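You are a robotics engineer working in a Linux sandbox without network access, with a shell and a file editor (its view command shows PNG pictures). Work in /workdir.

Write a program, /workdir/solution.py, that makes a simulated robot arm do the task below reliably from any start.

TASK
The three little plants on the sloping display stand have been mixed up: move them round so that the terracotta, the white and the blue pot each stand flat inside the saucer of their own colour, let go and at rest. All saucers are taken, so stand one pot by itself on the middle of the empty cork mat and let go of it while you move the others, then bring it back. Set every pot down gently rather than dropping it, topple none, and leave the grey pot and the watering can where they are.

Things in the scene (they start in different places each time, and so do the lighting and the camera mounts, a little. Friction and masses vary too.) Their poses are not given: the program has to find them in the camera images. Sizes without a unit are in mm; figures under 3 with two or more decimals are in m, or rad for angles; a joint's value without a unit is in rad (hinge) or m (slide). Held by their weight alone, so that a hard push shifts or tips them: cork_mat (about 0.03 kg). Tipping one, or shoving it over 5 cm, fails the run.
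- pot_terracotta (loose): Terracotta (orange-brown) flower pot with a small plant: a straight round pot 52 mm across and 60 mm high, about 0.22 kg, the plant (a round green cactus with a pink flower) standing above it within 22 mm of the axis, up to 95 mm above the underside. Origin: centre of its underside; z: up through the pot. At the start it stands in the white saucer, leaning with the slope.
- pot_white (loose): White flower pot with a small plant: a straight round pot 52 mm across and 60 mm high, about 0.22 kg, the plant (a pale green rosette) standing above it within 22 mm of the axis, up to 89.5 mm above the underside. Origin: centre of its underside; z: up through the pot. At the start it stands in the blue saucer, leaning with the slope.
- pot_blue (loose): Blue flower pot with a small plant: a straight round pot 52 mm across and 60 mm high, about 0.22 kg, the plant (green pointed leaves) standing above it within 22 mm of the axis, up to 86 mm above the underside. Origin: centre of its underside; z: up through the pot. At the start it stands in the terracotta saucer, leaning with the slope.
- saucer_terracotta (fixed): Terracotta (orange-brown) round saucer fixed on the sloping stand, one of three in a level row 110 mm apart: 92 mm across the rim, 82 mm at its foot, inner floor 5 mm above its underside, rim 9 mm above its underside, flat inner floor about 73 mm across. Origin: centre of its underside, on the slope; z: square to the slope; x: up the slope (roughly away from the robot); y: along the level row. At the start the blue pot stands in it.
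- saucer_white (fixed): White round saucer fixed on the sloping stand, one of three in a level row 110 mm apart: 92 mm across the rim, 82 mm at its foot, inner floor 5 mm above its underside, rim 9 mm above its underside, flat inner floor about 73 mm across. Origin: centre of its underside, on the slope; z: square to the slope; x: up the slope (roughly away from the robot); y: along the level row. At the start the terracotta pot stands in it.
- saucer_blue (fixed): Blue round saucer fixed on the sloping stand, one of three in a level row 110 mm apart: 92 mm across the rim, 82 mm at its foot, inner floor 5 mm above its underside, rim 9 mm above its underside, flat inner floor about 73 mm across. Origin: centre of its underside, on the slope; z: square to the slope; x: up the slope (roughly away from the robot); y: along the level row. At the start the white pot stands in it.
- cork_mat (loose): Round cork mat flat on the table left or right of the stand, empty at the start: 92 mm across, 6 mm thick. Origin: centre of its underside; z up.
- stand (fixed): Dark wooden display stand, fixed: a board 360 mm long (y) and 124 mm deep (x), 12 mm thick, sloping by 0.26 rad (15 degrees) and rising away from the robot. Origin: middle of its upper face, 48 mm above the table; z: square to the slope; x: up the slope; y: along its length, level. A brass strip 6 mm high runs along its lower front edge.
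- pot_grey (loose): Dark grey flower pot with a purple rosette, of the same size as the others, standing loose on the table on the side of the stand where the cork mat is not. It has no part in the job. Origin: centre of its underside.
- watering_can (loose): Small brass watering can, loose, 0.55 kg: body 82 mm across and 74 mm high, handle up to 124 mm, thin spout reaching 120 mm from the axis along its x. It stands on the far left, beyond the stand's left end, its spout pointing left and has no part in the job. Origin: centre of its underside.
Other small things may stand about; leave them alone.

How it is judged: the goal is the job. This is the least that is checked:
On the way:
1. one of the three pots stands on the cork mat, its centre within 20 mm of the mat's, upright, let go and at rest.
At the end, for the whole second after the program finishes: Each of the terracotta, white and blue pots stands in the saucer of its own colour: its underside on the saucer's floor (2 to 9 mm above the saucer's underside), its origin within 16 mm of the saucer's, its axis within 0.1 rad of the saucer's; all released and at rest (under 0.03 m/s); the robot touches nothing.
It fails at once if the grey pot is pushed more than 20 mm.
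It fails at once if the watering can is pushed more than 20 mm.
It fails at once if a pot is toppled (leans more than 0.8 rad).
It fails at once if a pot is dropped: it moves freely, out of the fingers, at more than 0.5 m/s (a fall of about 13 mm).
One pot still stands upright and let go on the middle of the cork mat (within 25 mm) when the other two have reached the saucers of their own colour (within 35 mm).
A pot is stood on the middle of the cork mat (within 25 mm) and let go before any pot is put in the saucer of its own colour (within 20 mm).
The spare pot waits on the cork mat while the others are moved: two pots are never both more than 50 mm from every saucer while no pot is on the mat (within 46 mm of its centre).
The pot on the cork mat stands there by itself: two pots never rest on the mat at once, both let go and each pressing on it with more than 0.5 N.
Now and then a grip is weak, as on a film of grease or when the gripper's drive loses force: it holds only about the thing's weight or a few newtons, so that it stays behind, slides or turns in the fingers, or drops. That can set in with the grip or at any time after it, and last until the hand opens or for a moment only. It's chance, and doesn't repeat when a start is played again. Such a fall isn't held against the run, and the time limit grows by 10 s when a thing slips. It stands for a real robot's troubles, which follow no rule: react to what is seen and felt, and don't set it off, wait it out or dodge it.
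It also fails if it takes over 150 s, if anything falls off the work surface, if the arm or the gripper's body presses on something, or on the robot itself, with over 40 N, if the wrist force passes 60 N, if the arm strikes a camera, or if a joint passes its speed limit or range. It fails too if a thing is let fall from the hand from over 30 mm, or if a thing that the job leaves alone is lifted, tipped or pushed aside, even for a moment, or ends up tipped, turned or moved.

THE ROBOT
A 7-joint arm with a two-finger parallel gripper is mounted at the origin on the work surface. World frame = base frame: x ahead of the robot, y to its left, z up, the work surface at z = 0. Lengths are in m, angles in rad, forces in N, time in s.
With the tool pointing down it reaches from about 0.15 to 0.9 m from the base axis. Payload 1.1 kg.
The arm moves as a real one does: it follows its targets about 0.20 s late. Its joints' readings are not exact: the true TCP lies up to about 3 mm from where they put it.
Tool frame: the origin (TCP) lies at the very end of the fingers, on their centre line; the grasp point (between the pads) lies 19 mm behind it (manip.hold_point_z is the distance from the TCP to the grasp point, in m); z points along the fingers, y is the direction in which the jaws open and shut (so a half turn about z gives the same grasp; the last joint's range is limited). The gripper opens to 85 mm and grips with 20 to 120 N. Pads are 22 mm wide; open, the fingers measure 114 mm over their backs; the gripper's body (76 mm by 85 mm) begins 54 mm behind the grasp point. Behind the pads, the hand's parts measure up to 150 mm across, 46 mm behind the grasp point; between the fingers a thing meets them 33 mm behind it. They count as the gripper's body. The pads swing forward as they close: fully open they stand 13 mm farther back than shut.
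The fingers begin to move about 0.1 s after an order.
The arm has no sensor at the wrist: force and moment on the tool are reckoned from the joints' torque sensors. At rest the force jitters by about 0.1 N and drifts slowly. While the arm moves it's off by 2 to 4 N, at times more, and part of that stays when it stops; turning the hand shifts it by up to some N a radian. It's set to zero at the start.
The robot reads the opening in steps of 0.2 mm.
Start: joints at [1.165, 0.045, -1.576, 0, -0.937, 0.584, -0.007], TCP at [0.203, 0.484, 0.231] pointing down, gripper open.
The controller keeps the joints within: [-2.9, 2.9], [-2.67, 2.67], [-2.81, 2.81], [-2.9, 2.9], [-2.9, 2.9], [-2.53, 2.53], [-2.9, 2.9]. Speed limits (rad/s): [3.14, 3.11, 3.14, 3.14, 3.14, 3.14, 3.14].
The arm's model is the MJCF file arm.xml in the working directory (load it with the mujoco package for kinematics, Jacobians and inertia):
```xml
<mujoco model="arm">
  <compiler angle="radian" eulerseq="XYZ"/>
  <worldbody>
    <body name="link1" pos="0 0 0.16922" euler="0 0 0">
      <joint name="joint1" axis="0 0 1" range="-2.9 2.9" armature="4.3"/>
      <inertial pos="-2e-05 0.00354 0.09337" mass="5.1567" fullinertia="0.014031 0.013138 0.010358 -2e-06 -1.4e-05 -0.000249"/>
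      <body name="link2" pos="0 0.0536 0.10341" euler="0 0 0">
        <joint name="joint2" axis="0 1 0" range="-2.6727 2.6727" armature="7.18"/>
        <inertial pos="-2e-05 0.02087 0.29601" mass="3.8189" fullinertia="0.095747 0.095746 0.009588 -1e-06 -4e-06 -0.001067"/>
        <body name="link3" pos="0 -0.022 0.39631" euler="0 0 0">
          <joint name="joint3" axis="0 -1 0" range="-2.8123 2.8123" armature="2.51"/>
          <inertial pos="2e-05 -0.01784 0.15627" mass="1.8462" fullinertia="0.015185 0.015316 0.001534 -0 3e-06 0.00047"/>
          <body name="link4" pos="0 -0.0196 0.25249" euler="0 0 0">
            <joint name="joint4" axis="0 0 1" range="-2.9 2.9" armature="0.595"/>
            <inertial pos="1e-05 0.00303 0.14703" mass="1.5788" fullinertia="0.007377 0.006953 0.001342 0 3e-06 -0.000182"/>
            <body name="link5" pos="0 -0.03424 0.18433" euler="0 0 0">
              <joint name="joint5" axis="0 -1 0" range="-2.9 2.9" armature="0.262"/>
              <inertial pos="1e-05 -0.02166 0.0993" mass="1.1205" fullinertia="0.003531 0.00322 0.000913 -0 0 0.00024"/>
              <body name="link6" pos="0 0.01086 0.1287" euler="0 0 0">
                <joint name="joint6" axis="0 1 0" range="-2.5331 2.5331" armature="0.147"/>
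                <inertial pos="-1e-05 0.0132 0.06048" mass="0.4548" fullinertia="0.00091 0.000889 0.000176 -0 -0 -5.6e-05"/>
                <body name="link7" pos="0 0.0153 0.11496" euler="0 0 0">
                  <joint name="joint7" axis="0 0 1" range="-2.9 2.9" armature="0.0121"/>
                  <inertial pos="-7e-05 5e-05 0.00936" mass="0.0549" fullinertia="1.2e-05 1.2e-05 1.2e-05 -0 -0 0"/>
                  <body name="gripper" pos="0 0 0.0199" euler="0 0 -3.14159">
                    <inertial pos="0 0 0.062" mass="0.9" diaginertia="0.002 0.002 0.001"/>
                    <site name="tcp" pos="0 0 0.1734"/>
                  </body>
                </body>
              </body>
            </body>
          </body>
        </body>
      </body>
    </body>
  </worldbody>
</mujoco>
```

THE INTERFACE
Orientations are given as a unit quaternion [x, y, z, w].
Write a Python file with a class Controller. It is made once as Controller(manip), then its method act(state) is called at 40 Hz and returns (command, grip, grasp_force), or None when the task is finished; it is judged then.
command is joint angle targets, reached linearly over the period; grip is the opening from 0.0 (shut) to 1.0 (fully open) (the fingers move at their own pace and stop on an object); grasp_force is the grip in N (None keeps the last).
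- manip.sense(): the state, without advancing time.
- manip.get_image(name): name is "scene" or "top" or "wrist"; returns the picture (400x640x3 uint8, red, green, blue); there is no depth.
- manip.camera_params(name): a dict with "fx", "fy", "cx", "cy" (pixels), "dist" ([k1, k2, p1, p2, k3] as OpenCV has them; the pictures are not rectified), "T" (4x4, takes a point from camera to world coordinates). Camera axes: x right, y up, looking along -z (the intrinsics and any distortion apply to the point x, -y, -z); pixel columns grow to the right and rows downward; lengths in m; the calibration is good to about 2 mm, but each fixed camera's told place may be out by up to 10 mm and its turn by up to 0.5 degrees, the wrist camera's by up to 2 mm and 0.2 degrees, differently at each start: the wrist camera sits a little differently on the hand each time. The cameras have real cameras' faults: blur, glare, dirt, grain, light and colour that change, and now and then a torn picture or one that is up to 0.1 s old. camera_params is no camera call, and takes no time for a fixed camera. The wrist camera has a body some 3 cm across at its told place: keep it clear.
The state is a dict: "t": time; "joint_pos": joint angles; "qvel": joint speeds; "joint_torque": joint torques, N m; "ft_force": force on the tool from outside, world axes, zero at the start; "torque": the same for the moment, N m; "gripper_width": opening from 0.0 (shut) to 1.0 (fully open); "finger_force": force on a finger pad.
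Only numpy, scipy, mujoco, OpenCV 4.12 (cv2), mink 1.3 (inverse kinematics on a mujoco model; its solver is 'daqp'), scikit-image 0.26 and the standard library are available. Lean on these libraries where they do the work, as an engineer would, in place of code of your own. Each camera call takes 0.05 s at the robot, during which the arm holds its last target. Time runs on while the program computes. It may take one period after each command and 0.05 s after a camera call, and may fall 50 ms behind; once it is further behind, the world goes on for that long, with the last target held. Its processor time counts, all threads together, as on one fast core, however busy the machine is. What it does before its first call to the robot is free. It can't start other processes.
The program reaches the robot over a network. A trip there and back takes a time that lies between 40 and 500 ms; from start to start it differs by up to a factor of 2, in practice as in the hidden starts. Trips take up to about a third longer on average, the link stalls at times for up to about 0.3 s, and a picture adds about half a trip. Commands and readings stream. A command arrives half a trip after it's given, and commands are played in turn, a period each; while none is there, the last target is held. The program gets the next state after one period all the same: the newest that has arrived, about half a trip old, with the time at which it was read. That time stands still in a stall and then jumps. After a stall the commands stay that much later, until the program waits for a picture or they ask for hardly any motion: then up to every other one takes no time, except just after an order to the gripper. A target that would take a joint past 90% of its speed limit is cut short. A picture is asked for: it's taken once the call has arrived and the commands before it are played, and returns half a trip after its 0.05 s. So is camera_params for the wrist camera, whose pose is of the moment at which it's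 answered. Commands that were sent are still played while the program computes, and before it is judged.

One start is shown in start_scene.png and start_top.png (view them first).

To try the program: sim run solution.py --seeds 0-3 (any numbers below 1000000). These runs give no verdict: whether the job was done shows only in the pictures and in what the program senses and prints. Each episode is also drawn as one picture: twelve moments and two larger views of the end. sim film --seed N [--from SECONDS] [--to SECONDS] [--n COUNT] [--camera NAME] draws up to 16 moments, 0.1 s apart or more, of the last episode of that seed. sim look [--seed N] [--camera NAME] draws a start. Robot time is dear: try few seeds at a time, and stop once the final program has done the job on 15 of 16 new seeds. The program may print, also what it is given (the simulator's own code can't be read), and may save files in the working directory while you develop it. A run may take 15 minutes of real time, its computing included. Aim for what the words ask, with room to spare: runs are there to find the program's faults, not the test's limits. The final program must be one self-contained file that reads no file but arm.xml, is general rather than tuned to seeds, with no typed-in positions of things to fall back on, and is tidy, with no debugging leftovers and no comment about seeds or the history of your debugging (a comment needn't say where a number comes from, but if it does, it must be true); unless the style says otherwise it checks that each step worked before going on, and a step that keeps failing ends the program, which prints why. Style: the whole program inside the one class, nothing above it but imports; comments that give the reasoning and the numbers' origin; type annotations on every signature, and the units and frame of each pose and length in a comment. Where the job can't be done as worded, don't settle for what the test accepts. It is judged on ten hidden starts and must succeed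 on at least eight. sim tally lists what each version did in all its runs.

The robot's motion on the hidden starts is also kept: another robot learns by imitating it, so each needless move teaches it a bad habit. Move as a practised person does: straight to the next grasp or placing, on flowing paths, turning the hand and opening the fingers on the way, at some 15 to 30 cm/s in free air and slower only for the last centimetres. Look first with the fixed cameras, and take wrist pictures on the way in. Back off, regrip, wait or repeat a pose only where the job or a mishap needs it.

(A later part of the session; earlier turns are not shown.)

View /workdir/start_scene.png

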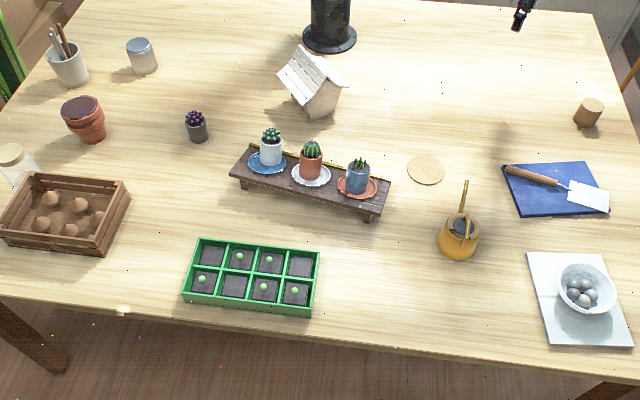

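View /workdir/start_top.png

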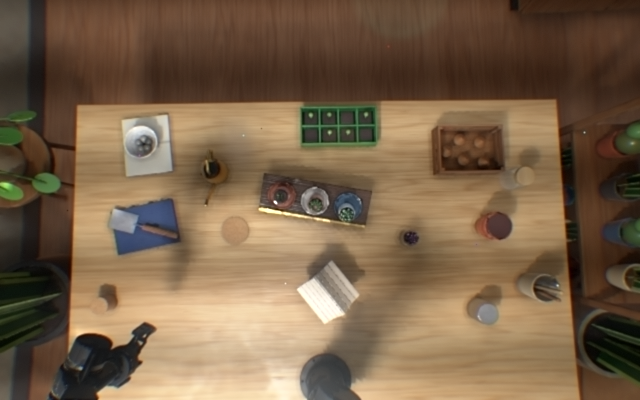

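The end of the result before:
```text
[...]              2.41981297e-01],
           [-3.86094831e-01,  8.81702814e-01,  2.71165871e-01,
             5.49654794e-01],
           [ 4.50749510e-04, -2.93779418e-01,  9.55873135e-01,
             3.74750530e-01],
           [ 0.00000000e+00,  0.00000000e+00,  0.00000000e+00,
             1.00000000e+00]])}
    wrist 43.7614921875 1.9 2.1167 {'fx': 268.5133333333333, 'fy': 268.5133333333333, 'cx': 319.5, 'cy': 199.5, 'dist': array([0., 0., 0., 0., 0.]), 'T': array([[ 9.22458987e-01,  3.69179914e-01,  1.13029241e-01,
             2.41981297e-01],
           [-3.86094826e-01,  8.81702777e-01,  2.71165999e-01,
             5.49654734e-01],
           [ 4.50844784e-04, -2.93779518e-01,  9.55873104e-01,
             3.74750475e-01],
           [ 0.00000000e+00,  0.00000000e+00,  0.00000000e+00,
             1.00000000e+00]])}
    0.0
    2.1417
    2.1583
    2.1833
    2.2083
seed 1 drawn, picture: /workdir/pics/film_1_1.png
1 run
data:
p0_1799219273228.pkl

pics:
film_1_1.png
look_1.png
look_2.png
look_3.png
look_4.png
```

```bash
cd /workdir; cat > dev/kin.py <<'E'
import numpy as np, mujoco
M=mujoco.MjModel.from_xml_path('/workdir/arm.xml'); D=mujoco.MjData(M)
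def fk(q):
    D.qpos[:]=q; mujoco.mj_kinematics(M,D)
    T=np.eye(4); T[:3,:3]=D.site_xmat[0].reshape(3,3); T[:3,3]=D.site_xpos[0]; return T
E
cd dev; python -c "
from kin import *; import pickle,glob,cv2
np.set_printoptions(precision=4,suppress=True)
d=pickle.load(open(glob.glob('../data/p0*')[0],'rb'))
T=fk(d['st']['joint_pos']);print(T);print(np.linalg.inv(T)@d['wrist'][1]['T'])
a=cv2.resize(d['scene'][0][100:240,140:480],None,fx=4,fy=4,interpolation=cv2.INTER_CUBIC)
b=cv2.resize(d['top'][0][140:280,140:480],None,fx=4,fy=4,interpolation=cv2.INTER_CUBIC)
cv2.imwrite('/tmp/a.png',np.vstack([a,b])[...,::-1]);cv2.imwrite('/tmp/b.png',d['wrist'][0][...,::-1])
"
```

View /tmp/a.png

View /workdir/pics/film_1_1.png

```text
[[ 0.3874  0.9219 -0.0006  0.2032]
 [ 0.9219 -0.3874 -0.0013  0.4836]
 [-0.0015 -0.0001 -1.      0.2306]
 [ 0.      0.      0.      1.    ]]
[[ 0.0014  0.9563  0.2924  0.0757]
 [ 1.     -0.0012 -0.0009  0.0102]
 [-0.0005  0.2924 -0.9563 -0.1443]
 [ 0.      0.      0.      1.    ]]
```

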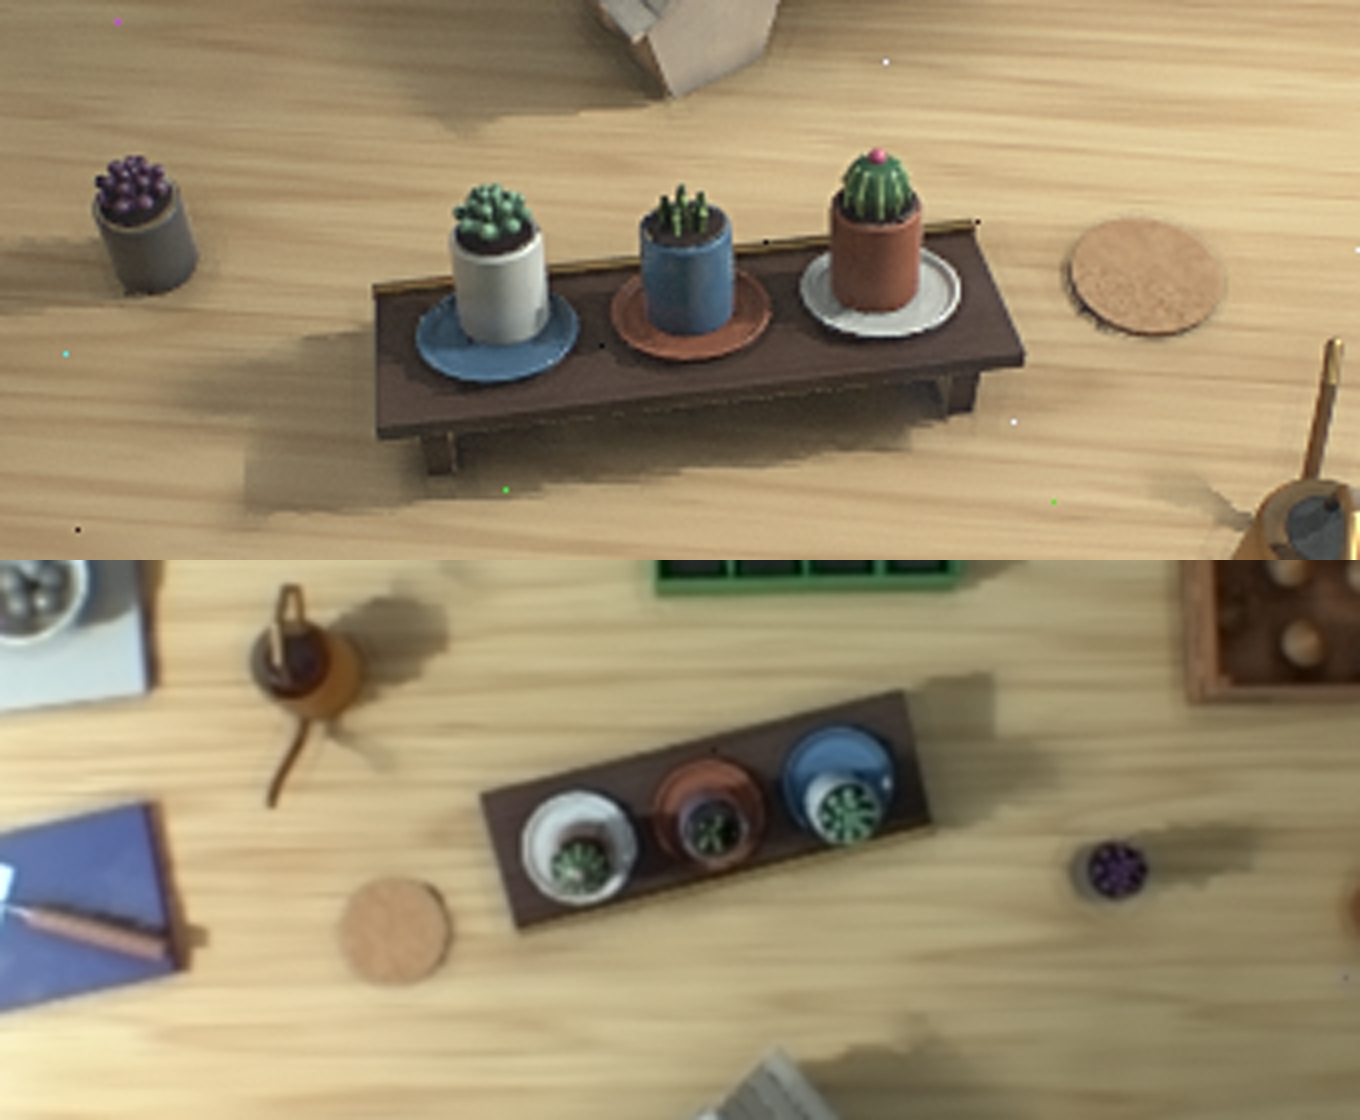

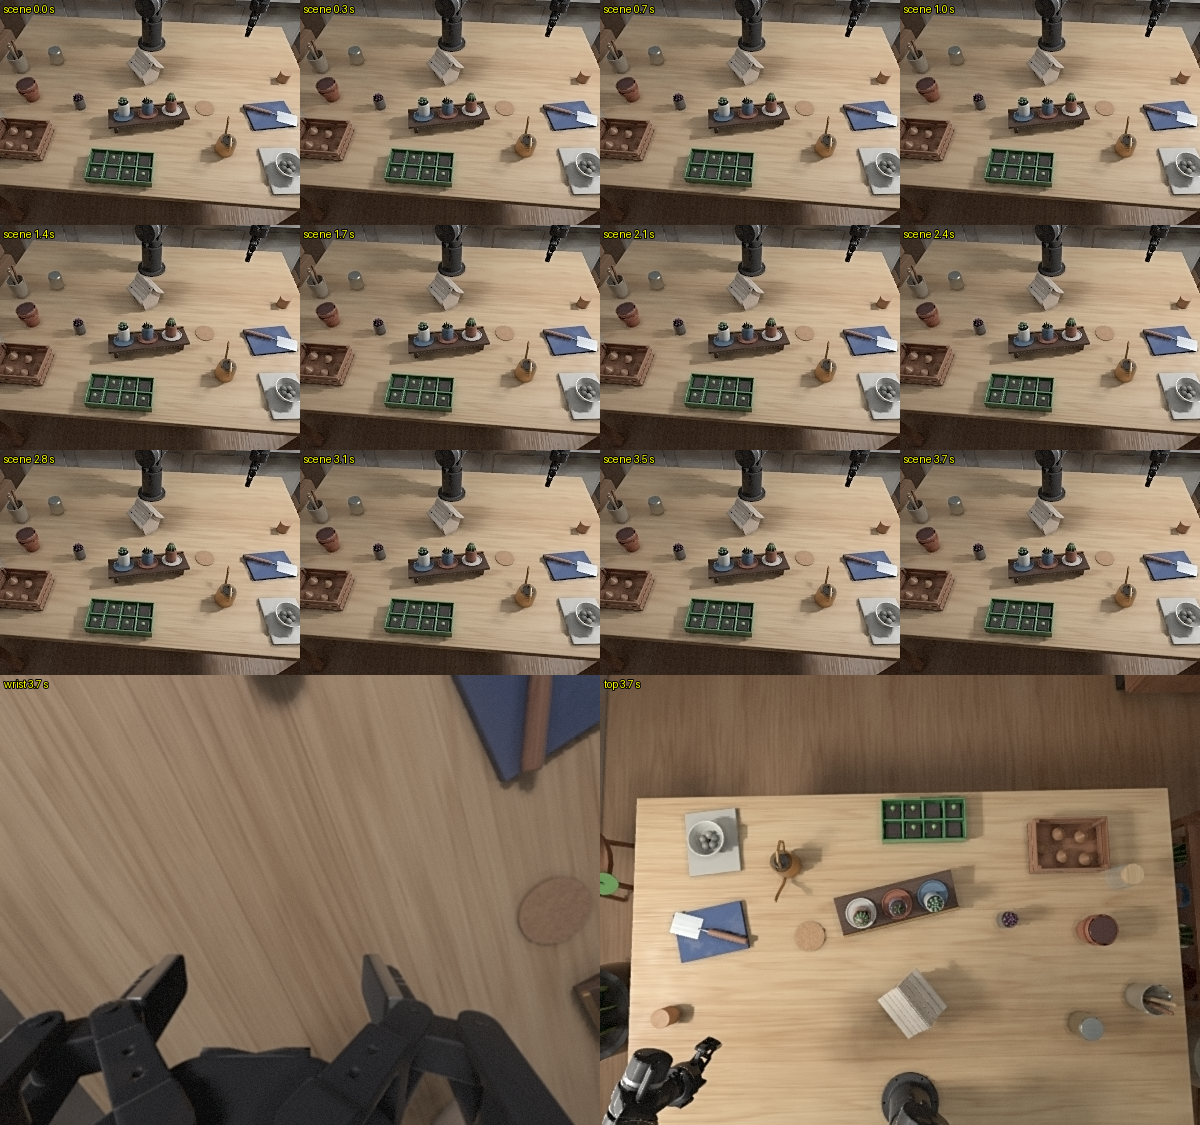

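```bash
cd /workdir; time (for s in $(seq 10 33); do for c in top scene; do f=$(sim look --seed $s --camera $c | awk '{print $2}'); mv $f data/look_${c}_$s.png; done; done)
python -c "
import cv2,numpy as np
ims=[cv2.imread(f'data/look_top_{s}.png')[90:350,150:490] for s in range(10,34)]
cv2.imwrite('/tmp/a.png',np.vstack([np.hstack(ims[i:i+5]) for i in range(0,20,5)]))
ims=[cv2.imread(f'data/look_scene_{s}.png')[30:290,150:490] for s in range(10,34)]
cv2.imwrite('/tmp/b.png',np.vstack([np.hstack(ims[i:i+5]) for i in range(0,20,5)]))
"
```

View /tmp/a.png

View /tmp/b.png

```text

real	2m13.445s
user	0m1.841s
sys	0m0.518s
```

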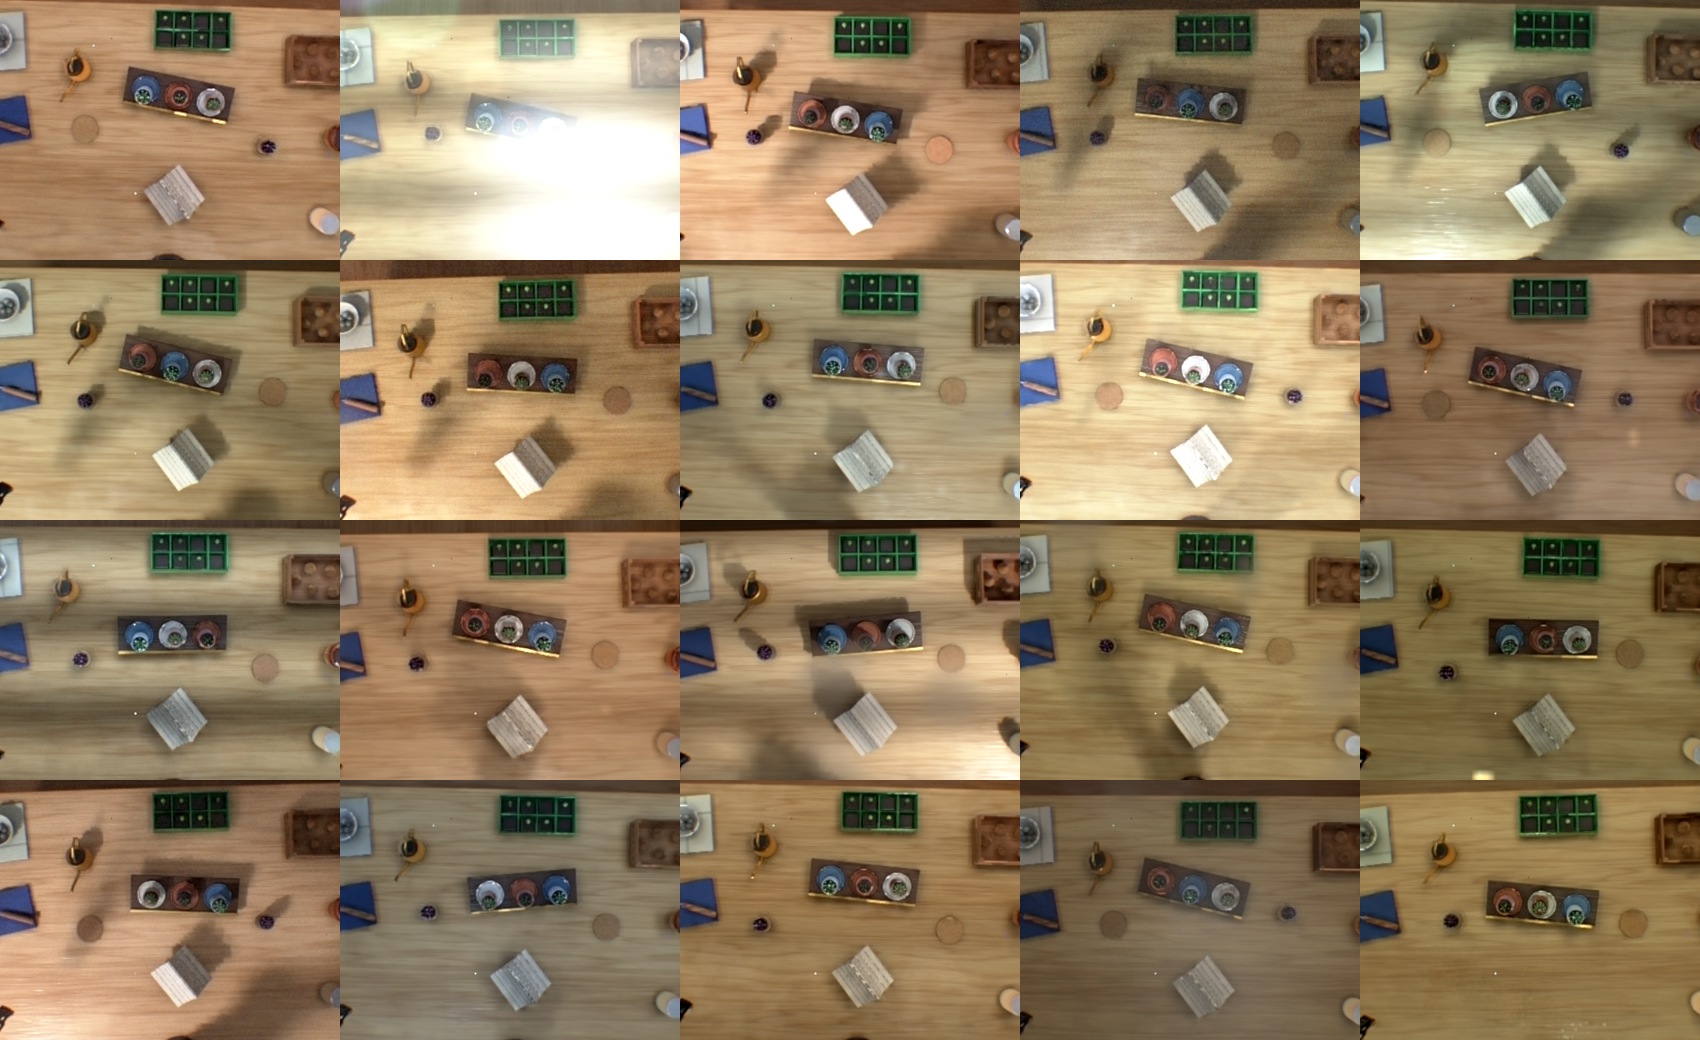

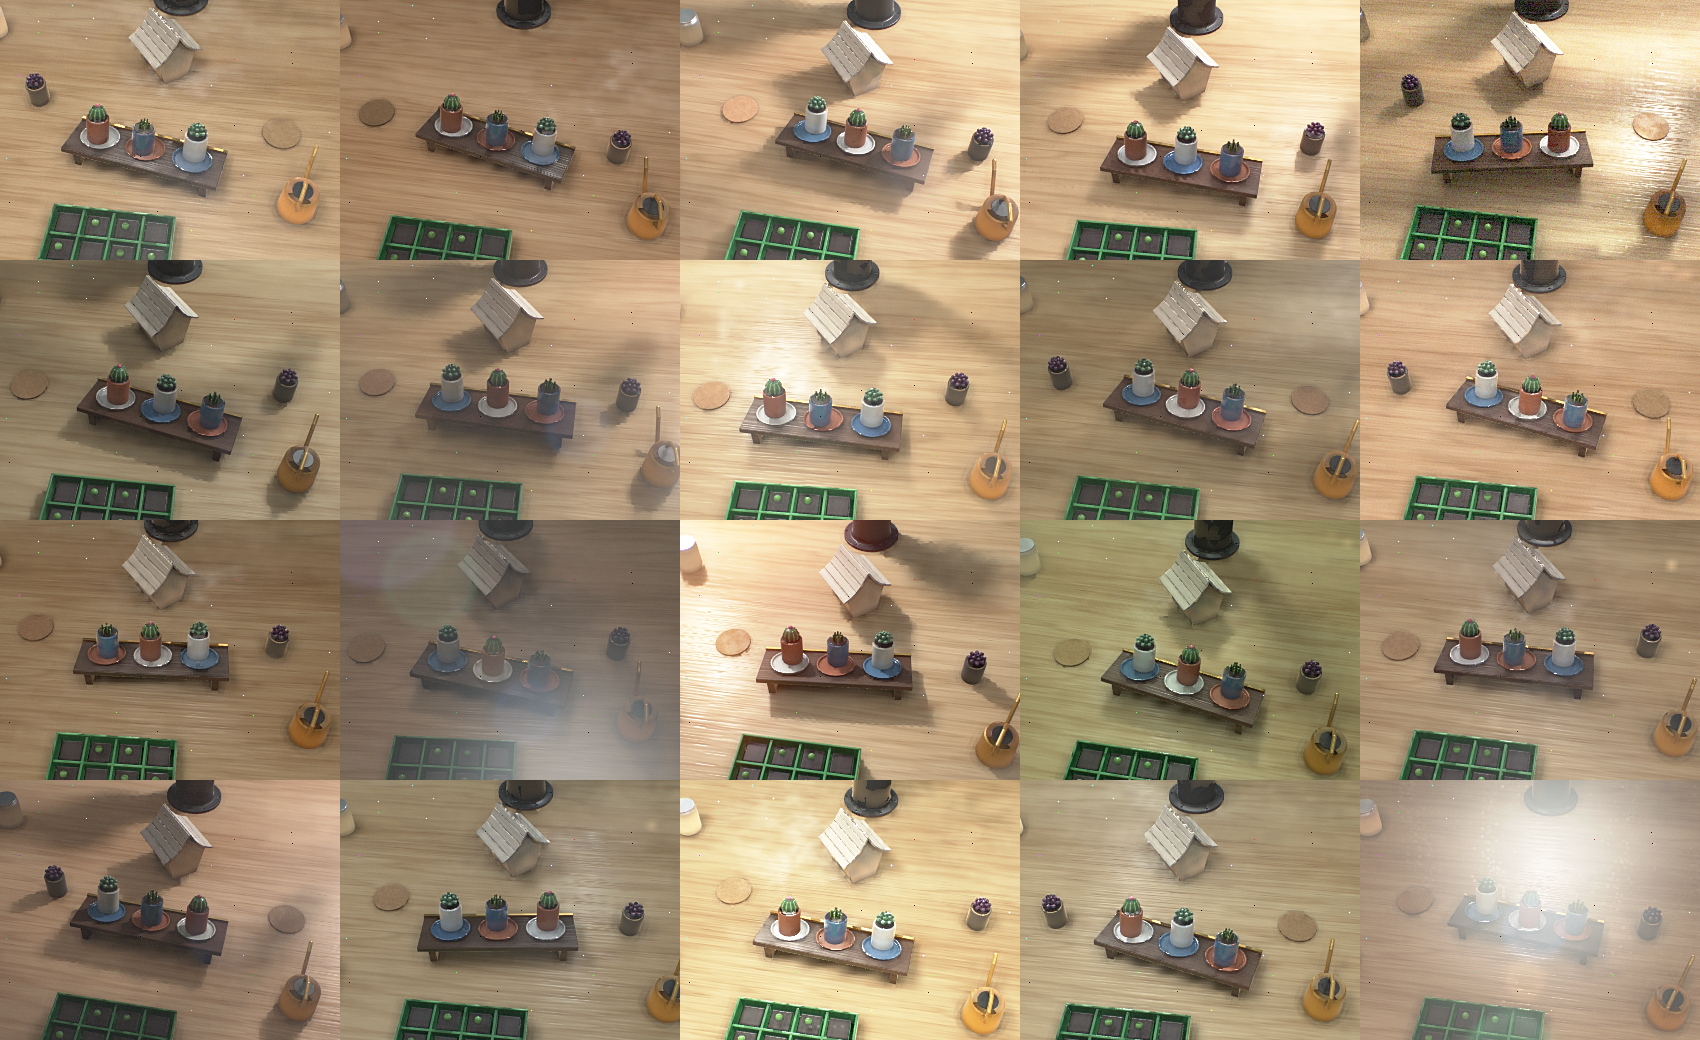

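```bash
cd /workdir; cat > dev/base.py <<'E'
import itertools
from typing import Any, Callable, Generator, Optional

import cv2
import mink
import mujoco
import numpy as np
from scipy import ndimage, optimize
from scipy.spatial.transform import Rotation


class Controller:
    DT = 0.025
    SLOPE = 0.26
    STAND_Z = 0.048
    PITCH = 0.110

    class View:
        def __init__(self, image, params, pose):
            self.K = np.array([[params["fx"], 0, params["cx"]], [0, params["fy"], params["cy"]], [0, 0, 1]])
            image = cv2.undistort(cv2.medianBlur(image, 3), self.K, np.asarray(params["dist"], float))
            self.rgb = cv2.GaussianBlur(image.astype(np.float32), (0, 0), 0.8)
            self.eye = pose[:3, 3].copy()
            self.P = self.K @ np.diag([1.0, -1.0, -1.0]) @ pose[:3, :3].T
            y = self.rgb.mean(axis=2, keepdims=True)
            f = self.rgb + 1.0 * (self.rgb - y)
            gx, gy = (cv2.Sobel(f, cv2.CV_32F, *d) / 8 for d in ((1, 0), (0, 1)))
            xx, yy, xy = (gx * gx).sum(2), (gy * gy).sum(2), (gx * gy).sum(2)
            usual = cv2.blur(np.sqrt(xx + yy), (31, 31)) + 0.3
            self.edges = np.dstack([xx - yy, 2 * xy]) / (xx + yy + 2.0 * usual ** 2)[..., None]
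            self.broad = cv2.GaussianBlur(self.edges, (0, 0), 1.2)

        def project(self, points):
            h = (points - self.eye) @ self.P.T
            return h[..., :2] / h[..., 2:]

        def match(self, outline, shifts, broad=False):
            points, tangents = outline[:, :3], outline[:, 3:]
            mid = points + shifts.mean(axis=0)
            d = self.project(mid + 1e-4 * tangents) - self.project(mid)
            angle = 2 * np.arctan2(d[:, 1], d[:, 0])
            want = -np.column_stack([np.cos(angle), np.sin(angle)]).astype(np.float32)
            a = ((points - self.eye) @ self.P.T).astype(np.float32)
            b = (shifts @ self.P.T).astype(np.float32)
            u, v, w = (b[:, k, None] + a[:, k] for k in range(3))
            seen = cv2.remap(self.broad if broad else self.edges, u / w, v / w, cv2.INTER_LINEAR)
            return seen.reshape(len(shifts), -1) @ want.ravel() / len(points)

        def colour(self, points):
            uv = self.project(points).astype(np.float32)[None]
            return np.median(cv2.remap(self.rgb, uv, None, cv2.INTER_LINEAR)[0], axis=0)

    @staticmethod
    def circle(radius, z, n, y=0.0):
        a = (np.arange(n) + 0.5) * 2 * np.pi / n
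        c, s, o = np.cos(a), np.sin(a), np.zeros(n)
        return np.column_stack([radius * c, radius * s + y, o + z, -s, c, o])

    @staticmethod
    def line(a, b, n):
        a, b = np.array(a, float), np.array(b, float)
        return np.hstack([np.linspace(a, b, n), np.tile((b - a) / np.linalg.norm(b - a), (n, 1))])

    @staticmethod
    def placed(outline, T):
        return np.hstack([outline[:, :3] @ T[:3, :3].T + T[:3, 3], outline[:, 3:] @ T[:3, :3].T])

    @staticmethod
    def grid(xs, ys):
        return np.array([(x, y, 0.0) for x in xs for y in ys])

    def stand_pose(self, s):
        T = np.eye(4)
        T[:3, :3] = Rotation.from_euler("ZY", [s[2], -self.SLOPE]).as_matrix()
        T[:3, 3] = s[0], s[1], self.STAND_Z
        return T

    def stand_outline(self, n=1):
        x, y = 0.062, 0.180
        parts = [self.line((sx * x, -y, 0), (sx * x, y, 0), 12 * n) for sx in (-1, 1)]
        parts += [self.line((-x, sy * y, 0), (x, sy * y, 0), 7 * n) for sy in (-1, 1)]
        parts += [self.circle(0.046, 0.008, 16 * n, k * self.PITCH) for k in (-1, 0, 1)]
        return np.vstack(parts)

    def find_stand(self, views):
        xs, ys, yaws = np.arange(0.35, 0.75, 0.007), np.arange(-0.25, 0.25, 0.007), np.arange(-0.48, 0.5, 0.06)
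        shifts = self.grid(xs, ys)
        outline = self.stand_outline()
        maps = [np.array([v.match(self.placed(outline, self.stand_pose((0, 0, a))), shifts, True) for a in yaws]).reshape(len(yaws), len(xs), len(ys)) for v in views]
        total = sum(ndimage.maximum_filter(m, (1, self.W, self.W)) + 0.1 * m for m in maps)
        k, i, j = np.unravel_index(total.argmax(), total.shape)
        out = []
        near = self.grid(*[np.arange(-0.03, 0.031, 0.002)] * 2)
        outline = self.stand_outline(2)
        for v in views:
            turns = yaws[k] + np.arange(-0.06, 0.061, 0.015)
            m = np.array([v.match(self.placed(outline, self.stand_pose((xs[i], ys[j], a))), near) for a in turns])
            a, b = np.unravel_index(m.argmax(), m.shape)
            out.append((np.array([xs[i] + near[b, 0], ys[j] + near[b, 1], turns[a]]), m.max()))
        return out
    W = 7
E
cd dev; cat > t1.py <<'E'
from base import *; import pickle,glob,time
np.set_printoptions(precision=3,suppress=True,linewidth=200)
d=pickle.load(open(glob.glob('../data/p0*')[0],'rb'))
c=Controller(); tiles=[]
for s in range(10,34):
    t=time.process_time()
    vs=[c.View(cv2.imread(f'../data/look_{n}_{s}.png')[...,::-1].copy(),d[n][1],d[n][1]['T']) for n in('top','scene')]
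    r=c.find_stand(vs); t=time.process_time()-t
    mats=[];row=[]
    for v,(p,sc) in zip(vs,r):
        T=c.stand_pose(p); Rz=Rotation.from_euler('z',p[2]).as_matrix()
        g=c.grid(np.arange(-.22,.12,.003),np.r_[np.arange(-.45,-.2,.003),np.arange(.2,.45,.003)])
        sh=g@Rz.T+[p[0],p[1],0]
        m=v.match(c.circle(.046,.004,40),sh); b=m.argmax(); far=np.linalg.norm(g-g[b],axis=1)>.03
        mats.append((sh[b,:2],g[b,:2],round(float(m[b]),2),round(float(m[far].max()),2)))
        im=v.rgb.astype(np.uint8).copy()
        for u in v.project(np.vstack([c.placed(c.stand_outline(2),T)[:,:3],c.circle(.046,.004,20)[:,:3]+sh[b]])): im[int(u[1]+.5),int(u[0]+.5)]=(255,0,255)
        row.append(im[110:260,160:480])
    tiles.append(np.vstack(row))
    print(s,'%.2f'%t,*[(p,round(float(q),2)) for p,q in r],mats)
cv2.imwrite('/tmp/a.png',np.vstack([np.hstack(tiles[i:i+6]) for i in range(0,24,6)])[...,::-1])
E
python t1.py | sed 's/array//g'
```

View /tmp/a.png

```text
10 0.87 (([ 0.643,  0.003, -0.225]), 0.48) (([ 0.603, -0.011, -0.21 ]), 0.46) [(([0.543, 0.323]), ([-0.169,  0.29 ]), 0.43, 0.31), (([0.486, 0.307]), ([-0.181,  0.287]), 0.42, 0.28)]
11 0.89 (([ 0.55 , -0.001, -0.24 ]), 0.25) (([ 0.574,  0.013, -0.285]), 0.33) [(([0.698, 0.342]), ([0.062, 0.368]), 0.3, 0.22), (([ 0.475, -0.302]), ([-0.007, -0.33 ]), 0.8, 0.29)]
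12 1.07 (([ 0.567,  0.046, -0.195]), 0.44) (([ 0.581,  0.056, -0.24 ]), 0.32) [(([ 0.454, -0.271]), ([-0.049, -0.333]), 0.57, 0.26), (([ 0.453, -0.246]), ([-0.052, -0.324]), 0.57, 0.32)]
13 1.01 (([ 0.619,  0.03 , -0.105]), 0.42) (([ 0.637,  0.036, -0.12 ]), 0.3) [(([ 0.472, -0.292]), ([-0.112, -0.336]), 0.5, 0.36), (([ 0.499, -0.274]), ([-0.1  , -0.324]), 0.66, 0.25)]
14 0.91 (([0.633, 0.011, 0.15 ]), 0.45) (([0.599, 0.003, 0.135]), 0.42) [(([0.486, 0.352]), ([-0.094,  0.359]), 0.35, 0.26), (([0.465, 0.335]), ([-0.088,  0.347]), 0.55, 0.23)]
15 0.80 (([ 0.611,  0.015, -0.255]), 0.44) (([ 0.605,  0.023, -0.255]), 0.54) [(([ 0.523, -0.319]), ([-0.001, -0.345]), 0.52, 0.44), (([ 0.51 , -0.312]), ([-0.007, -0.348]), 0.5, 0.23)]
16 0.93 (([ 0.581, -0.007, -0.075]), 0.46) (([ 0.593,  0.015, -0.075]), 0.36) [(([ 0.489, -0.331]), ([-0.067, -0.33 ]), 0.61, 0.27), (([ 0.509, -0.292]), ([-0.061, -0.312]), 0.71, 0.26)]
17 0.97 (([ 0.618, -0.028, -0.105]), 0.41) (([ 0.632, -0.014, -0.06 ]), 0.31) [(([ 0.521, -0.313]), ([-0.067, -0.294]), 0.51, 0.37), (([ 0.551, -0.295]), ([-0.064, -0.285]), 0.69, 0.25)]
18 0.92 (([ 0.597,  0.012, -0.255]), 0.51) (([ 0.593,  0.034, -0.24 ]), 0.38) [(([0.518, 0.307]), ([-0.151,  0.266]), 0.56, 0.29), (([0.51 , 0.328]), ([-0.151,  0.266]), 0.62, 0.26)]
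19 1.02 (([ 0.575,  0.05 , -0.255]), 0.47) (([ 0.595,  0.038, -0.24 ]), 0.31) [(([0.49 , 0.356]), ([-0.16 ,  0.275]), 0.43, 0.29), (([0.521, 0.333]), ([-0.142,  0.269]), 0.45, 0.29)]
20 1.15 (([0.581, 0.023, 0.   ]), 0.47) (([0.565, 0.001, 0.03 ]), 0.35) [(([ 0.457, -0.289]), ([-0.124, -0.312]), 0.46, 0.24), (([ 0.459, -0.308]), ([-0.115, -0.306]), 0.62, 0.24)]
21 1.05 (([ 0.604,  0.036, -0.21 ]), 0.45) (([ 0.606,  0.006, -0.165]), 0.35) [(([ 0.512, -0.288]), ([-0.022, -0.336]), 0.5, 0.33), (([ 0.524, -0.318]), ([-0.028, -0.333]), 0.53, 0.22)]
22 0.99 (([ 0.58 , -0.022,  0.075]), 0.37) (([0.59 , 0.006, 0.03 ]), 0.3) [(([ 0.495, -0.311]), ([-0.106, -0.282]), 0.58, 0.28), (([ 0.504, -0.252]), ([-0.094, -0.255]), 0.77, 0.26)]
23 1.05 (([ 0.616,  0.018, -0.24 ]), 0.44) (([ 0.636,  0.032, -0.27 ]), 0.31) [(([ 0.522, -0.274]), ([-0.022, -0.306]), 0.48, 0.34), (([ 0.536, -0.248]), ([-0.022, -0.297]), 0.64, 0.25)]
24 1.07 (([ 0.568, -0.013, -0.045]), 0.48) (([ 0.574,  0.011, -0.045]), 0.44) [(([ 0.512, -0.305]), ([-0.043, -0.294]), 0.46, 0.27), (([ 0.512, -0.28 ]), ([-0.049, -0.294]), 0.55, 0.24)]
25 1.01 (([ 0.579, -0.016, -0.06 ]), 0.45) (([ 0.577, -0.006, -0.15 ]), 0.33) [(([0.474, 0.305]), ([-0.124,  0.314]), 0.72, 0.28), (([0.507, 0.322]), ([-0.118,  0.314]), 0.78, 0.27)]
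26 0.97 (([ 0.59 , -0.011,  0.075]), 0.45) (([0.602, 0.017, 0.09 ]), 0.38) [(([ 0.466, -0.291]), ([-0.145, -0.27 ]), 0.69, 0.25), (([ 0.491, -0.261]), ([-0.136, -0.267]), 0.69, 0.25)]
27 0.86 (([ 0.619, -0.015, -0.135]), 0.49) (([ 0.627,  0.021, -0.15 ]), 0.28) [(([ 0.463, -0.306]), ([-0.115, -0.309]), 0.48, 0.26), (([ 0.466, -0.255]), ([-0.118, -0.297]), 0.42, 0.28)]
28 0.83 (([ 0.601,  0.021, -0.27 ]), 0.48) (([ 0.645,  0.021, -0.255]), 0.38) [(([0.486, 0.295]), ([-0.184,  0.233]), 0.62, 0.32), (([0.533, 0.297]), ([-0.178,  0.239]), 0.64, 0.25)]
29 0.87 (([ 0.547, -0.006, -0.12 ]), 0.46) (([ 0.575,  0.042, -0.15 ]), 0.24) [(([ 0.481, -0.321]), ([-0.028, -0.321]), 0.55, 0.33), (([ 0.497, -0.247]), ([-0.034, -0.297]), 0.51, 0.23)]
30 0.99 (([0.554, 0.01 , 0.045]), 0.45) (([0.596, 0.004, 0.03 ]), 0.36) [(([0.515, 0.317]), ([-0.025,  0.308]), 0.48, 0.25), (([0.565, 0.296]), ([-0.022,  0.293]), 0.45, 0.23)]
31 1.13 (([ 0.605,  0.   , -0.045]), 0.5) (([ 0.637, -0.012,  0.   ]), 0.33) [(([ 0.484, -0.265]), ([-0.109, -0.27 ]), 0.31, 0.26), (([ 0.531, -0.27 ]), ([-0.106, -0.258]), 0.5, 0.3)]
32 0.96 (([ 0.582,  0.02 , -0.09 ]), 0.36) (([ 0.55 ,  0.024, -0.09 ]), 0.34) [(([0.483, 0.308]), ([-0.124,  0.278]), 0.35, 0.32), (([0.451, 0.309]), ([-0.124,  0.275]), 0.5, 0.24)]
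33 0.97 (([ 0.604,  0.003, -0.165]), 0.41) (([ 0.592,  0.031, -0.165]), 0.31) [(([0.75 , 0.355]), ([0.086, 0.371]), 0.37, 0.35), (([0.483, 0.313]), ([-0.154,  0.26 ]), 0.44, 0.29)]
```

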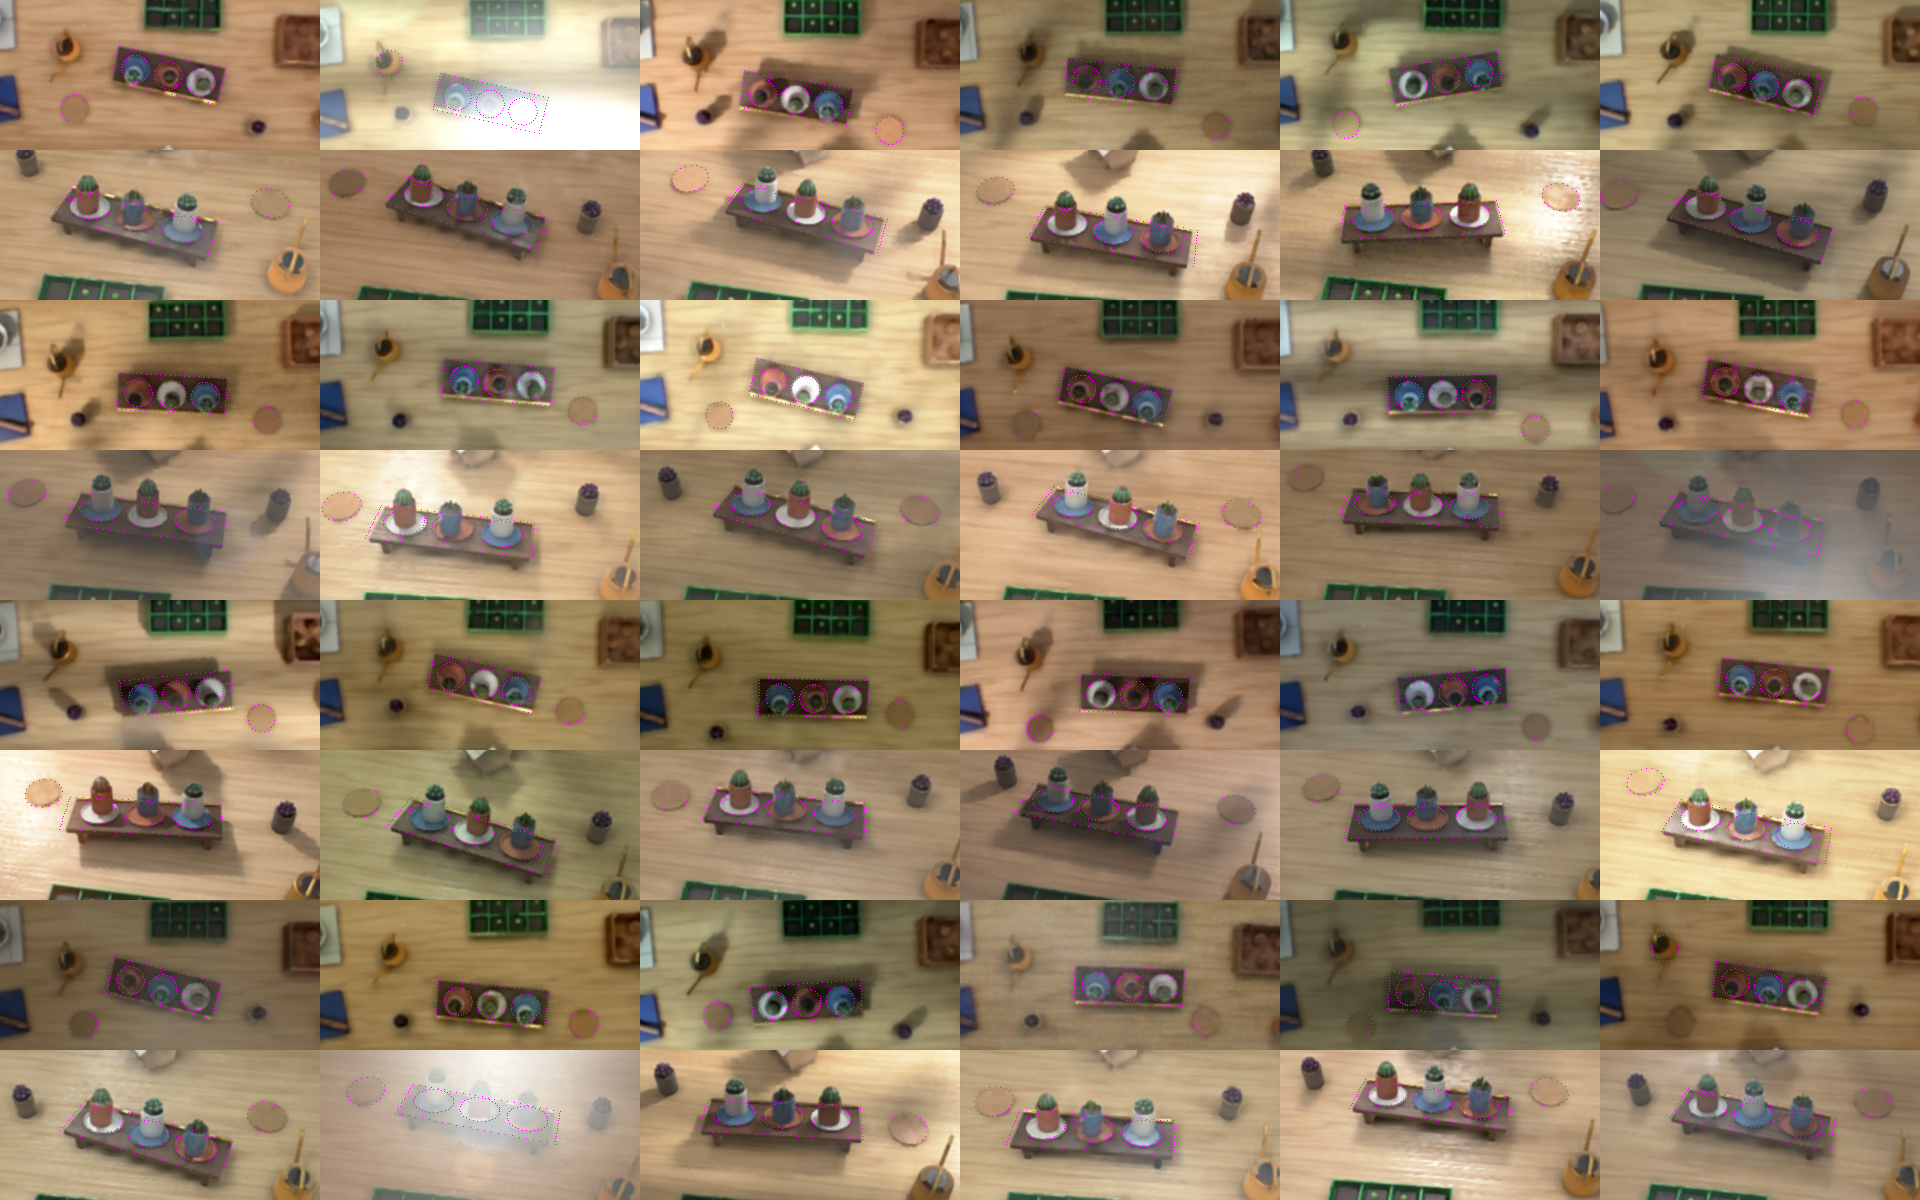

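```bash
cd /workdir; cat dev/base.py > dev/probe1.py; cat >> dev/probe1.py <<'E'
    def __init__(self, manip):
        self.manip = manip
        self.model = mujoco.MjModel.from_xml_path("arm.xml")
        self.data = mujoco.MjData(self.model)
        self.config = mink.Configuration(self.model)
        self.task = mink.FrameTask("tcp", "site", position_cost=1.0, orientation_cost=0.3)
        self.posture = mink.PostureTask(self.model, cost=1e-3)
        self.limits = [mink.ConfigurationLimit(self.model)]
        self.grip, self.force = 1.0, 30.0
        self.script = self.job(); self.log=[]; self.pics=[]
    def fk(self, q):
        self.data.qpos[:] = q
        mujoco.mj_kinematics(self.model, self.data)
        T = np.eye(4); T[:3,:3]=self.data.site_xmat[0].reshape(3,3); T[:3,3]=self.data.site_xpos[0]
        return T
    def act(self, state):
        self.state = state
        try: next(self.script)
        except StopIteration:
            import pickle,time
            pickle.dump((self.log,self.pics),open('data/p1_%d.pkl'%int(time.time()*1000),'wb'))
            return None
        self.log.append((state,self.q.copy()))
        return self.q, self.grip, self.force
    def aim(self, T):
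        self.task.set_target(mink.SE3.from_matrix(T))
        for _ in range(2):
            self.config.integrate_inplace(mink.solve_ik(self.config, [self.task, self.posture], self.DT, "daqp", damping=1e-6, limits=self.limits), self.DT)
        self.q, self.pose = self.config.q.copy(), T
    def move(self, legs):
        R0 = Rotation.from_matrix(self.pose[:3,:3])
        rows=[np.r_[self.pose[:3,3],0,0,0]]; times=[0]
        for T,v in legs:
            r=np.r_[T[:3,3],(Rotation.from_matrix(T[:3,:3])*R0.inv()).as_rotvec()]
            times.append(times[-1]+max(np.linalg.norm((r-rows[-1])[:3])/v,np.linalg.norm((r-rows[-1])[3:])/1.0,1e-3)); rows.append(r)
        w=np.hanning(19)[1:-1]; w/=w.sum()
        t=np.arange(-len(w)+2,int(times[-1]/self.DT)+len(w)+1)*self.DT
        path=np.array([np.convolve(np.interp(t,times,c),w,'valid') for c in np.array(rows).T]).T
        for r in path:
            T=np.eye(4);T[:3,3]=r[:3];T[:3,:3]=(Rotation.from_rotvec(r[3:])*R0).as_matrix()
            self.aim(T); yield
    def pic(self,n,par=True):
        im=self.manip.get_image(n); st=self.manip.sense(); p=self.manip.camera_params(n) if par else None
        self.pics.append((n,im,p,st,len(self.log))); print(n,st['t'],im.mean())
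        return im,p
    def job(self):
        self.q=self.state['joint_pos'].copy(); self.config.update(self.q); self.posture.set_target(self.q); self.pose=self.fk(self.q)
        vs=[]
        for n in('top','scene'):
            im,p=self.pic(n); vs.append(self.View(im,p,p['T']))
        self.pic('wrist')
        r=self.find_stand(vs); print(r)
        S=self.stand_pose((r[0][0]*r[0][1]+r[1][0]*r[1][1])/(r[0][1]+r[1][1]))
        for y in (0.11,-0.11):
            H=np.diag([1.,-1,-1,1]);H[:3,3]=0,y,0.125
            yield from self.move([(S@H,0.25)])
            for _ in range(10): yield
            self.pic('wrist'); self.pic('wrist',False); yield
E
sim run dev/probe1.py --seeds 11,14,21,29 2>&1 || true
```

```text
seed 11: ran (8.62 s, 0.24 s of it while the program computed)
  peaks (forces smoothed over 0.04 s; joint_speed as a share of its limit): {'wrist_N': 0.95, 'joint_speed': 0.2}
  printed:
    top 0.2333 163.39585286458333
    scene 0.675 104.00281510416667
    wrist 0.9667 78.26781640625
    [(array([ 0.551, -0.001, -0.225]), np.float32(0.37123644)), (array([ 0.555, -0.007, -0.225]), np.float32(0.42731485))]
    wrist 4.2917 78.79069010416667
    wrist 4.775 96.57516796875
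    wrist 6.65 95.64609895833334
    wrist 7.1333 95.78351171875
seed 14: ran (8.83 s, 0.23 s of it while the program computed)
  peaks (forces smoothed over 0.04 s; joint_speed as a share of its limit): {'wrist_N': 0.93, 'joint_speed': 0.16}
  printed:
    top 0.2333 104.21973307291667
    scene 0.6167 132.33741796875
    wrist 0.9583 74.79572395833334
    [(array([6.16000000e-01, 2.49800181e-16, 1.95000000e-01]), np.float32(0.47551546)), (array([ 0.616, -0.002,  0.18 ]), np.float32(0.43768993))]
    wrist 4.4417 55.91100911458334
    wrist 4.9333 61.77615885416667
    wrist 6.825 50.04150651041667
    wrist 7.3083 63.151375
seed 21: ran (8.51 s, 0.25 s of it while the program computed)
  peaks (forces smoothed over 0.04 s; joint_speed as a share of its limit): {'wrist_N': 0.86, 'joint_speed': 0.16}
  printed:
    top 0.1833 88.42468229166667
    scene 0.5167 94.93259114583333
    wrist 0.85 23.2115859375
    [(array([ 0.625,  0.015, -0.21 ]), np.float32(0.4653241)), (array([ 0.609,  0.005, -0.195]), np.float32(0.4377902))]
    wrist 4.3 13.275169270833333
    wrist 4.7167 44.375700520833334
    wrist 6.5917 27.837229166666667
    wrist 6.9917 28.16623046875
seed 29: ran (9.32 s, 0.12 s of it while the program computed)
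  peaks (forces smoothed over 0.04 s; joint_speed as a share of its limit): {'wrist_N': 0.96, 'joint_speed': 0.2}
  printed:
    top 0.275 84.67326432291667
    scene 0.6583 140.09110546875
    wrist 1.1167 65.4814765625
    [(array([ 0.552,  0.001, -0.105]), np.float32(0.48995093)), (array([ 0.566, -0.005, -0.12 ]), np.float32(0.42495817))]
    wrist 4.55 80.21827083333334
    wrist 5.15 79.96226822916667
    wrist 7.0667 71.86828645833333
    wrist 7.775 67.35276302083334
seed 11 drawn, picture: /workdir/pics/film_5_11.png
seed 14 drawn, picture: /workdir/pics/film_5_14.png
seed 21 drawn, picture: /workdir/pics/film_5_21.png
seed 29 drawn, picture: /workdir/pics/film_5_29.png
4 run
```

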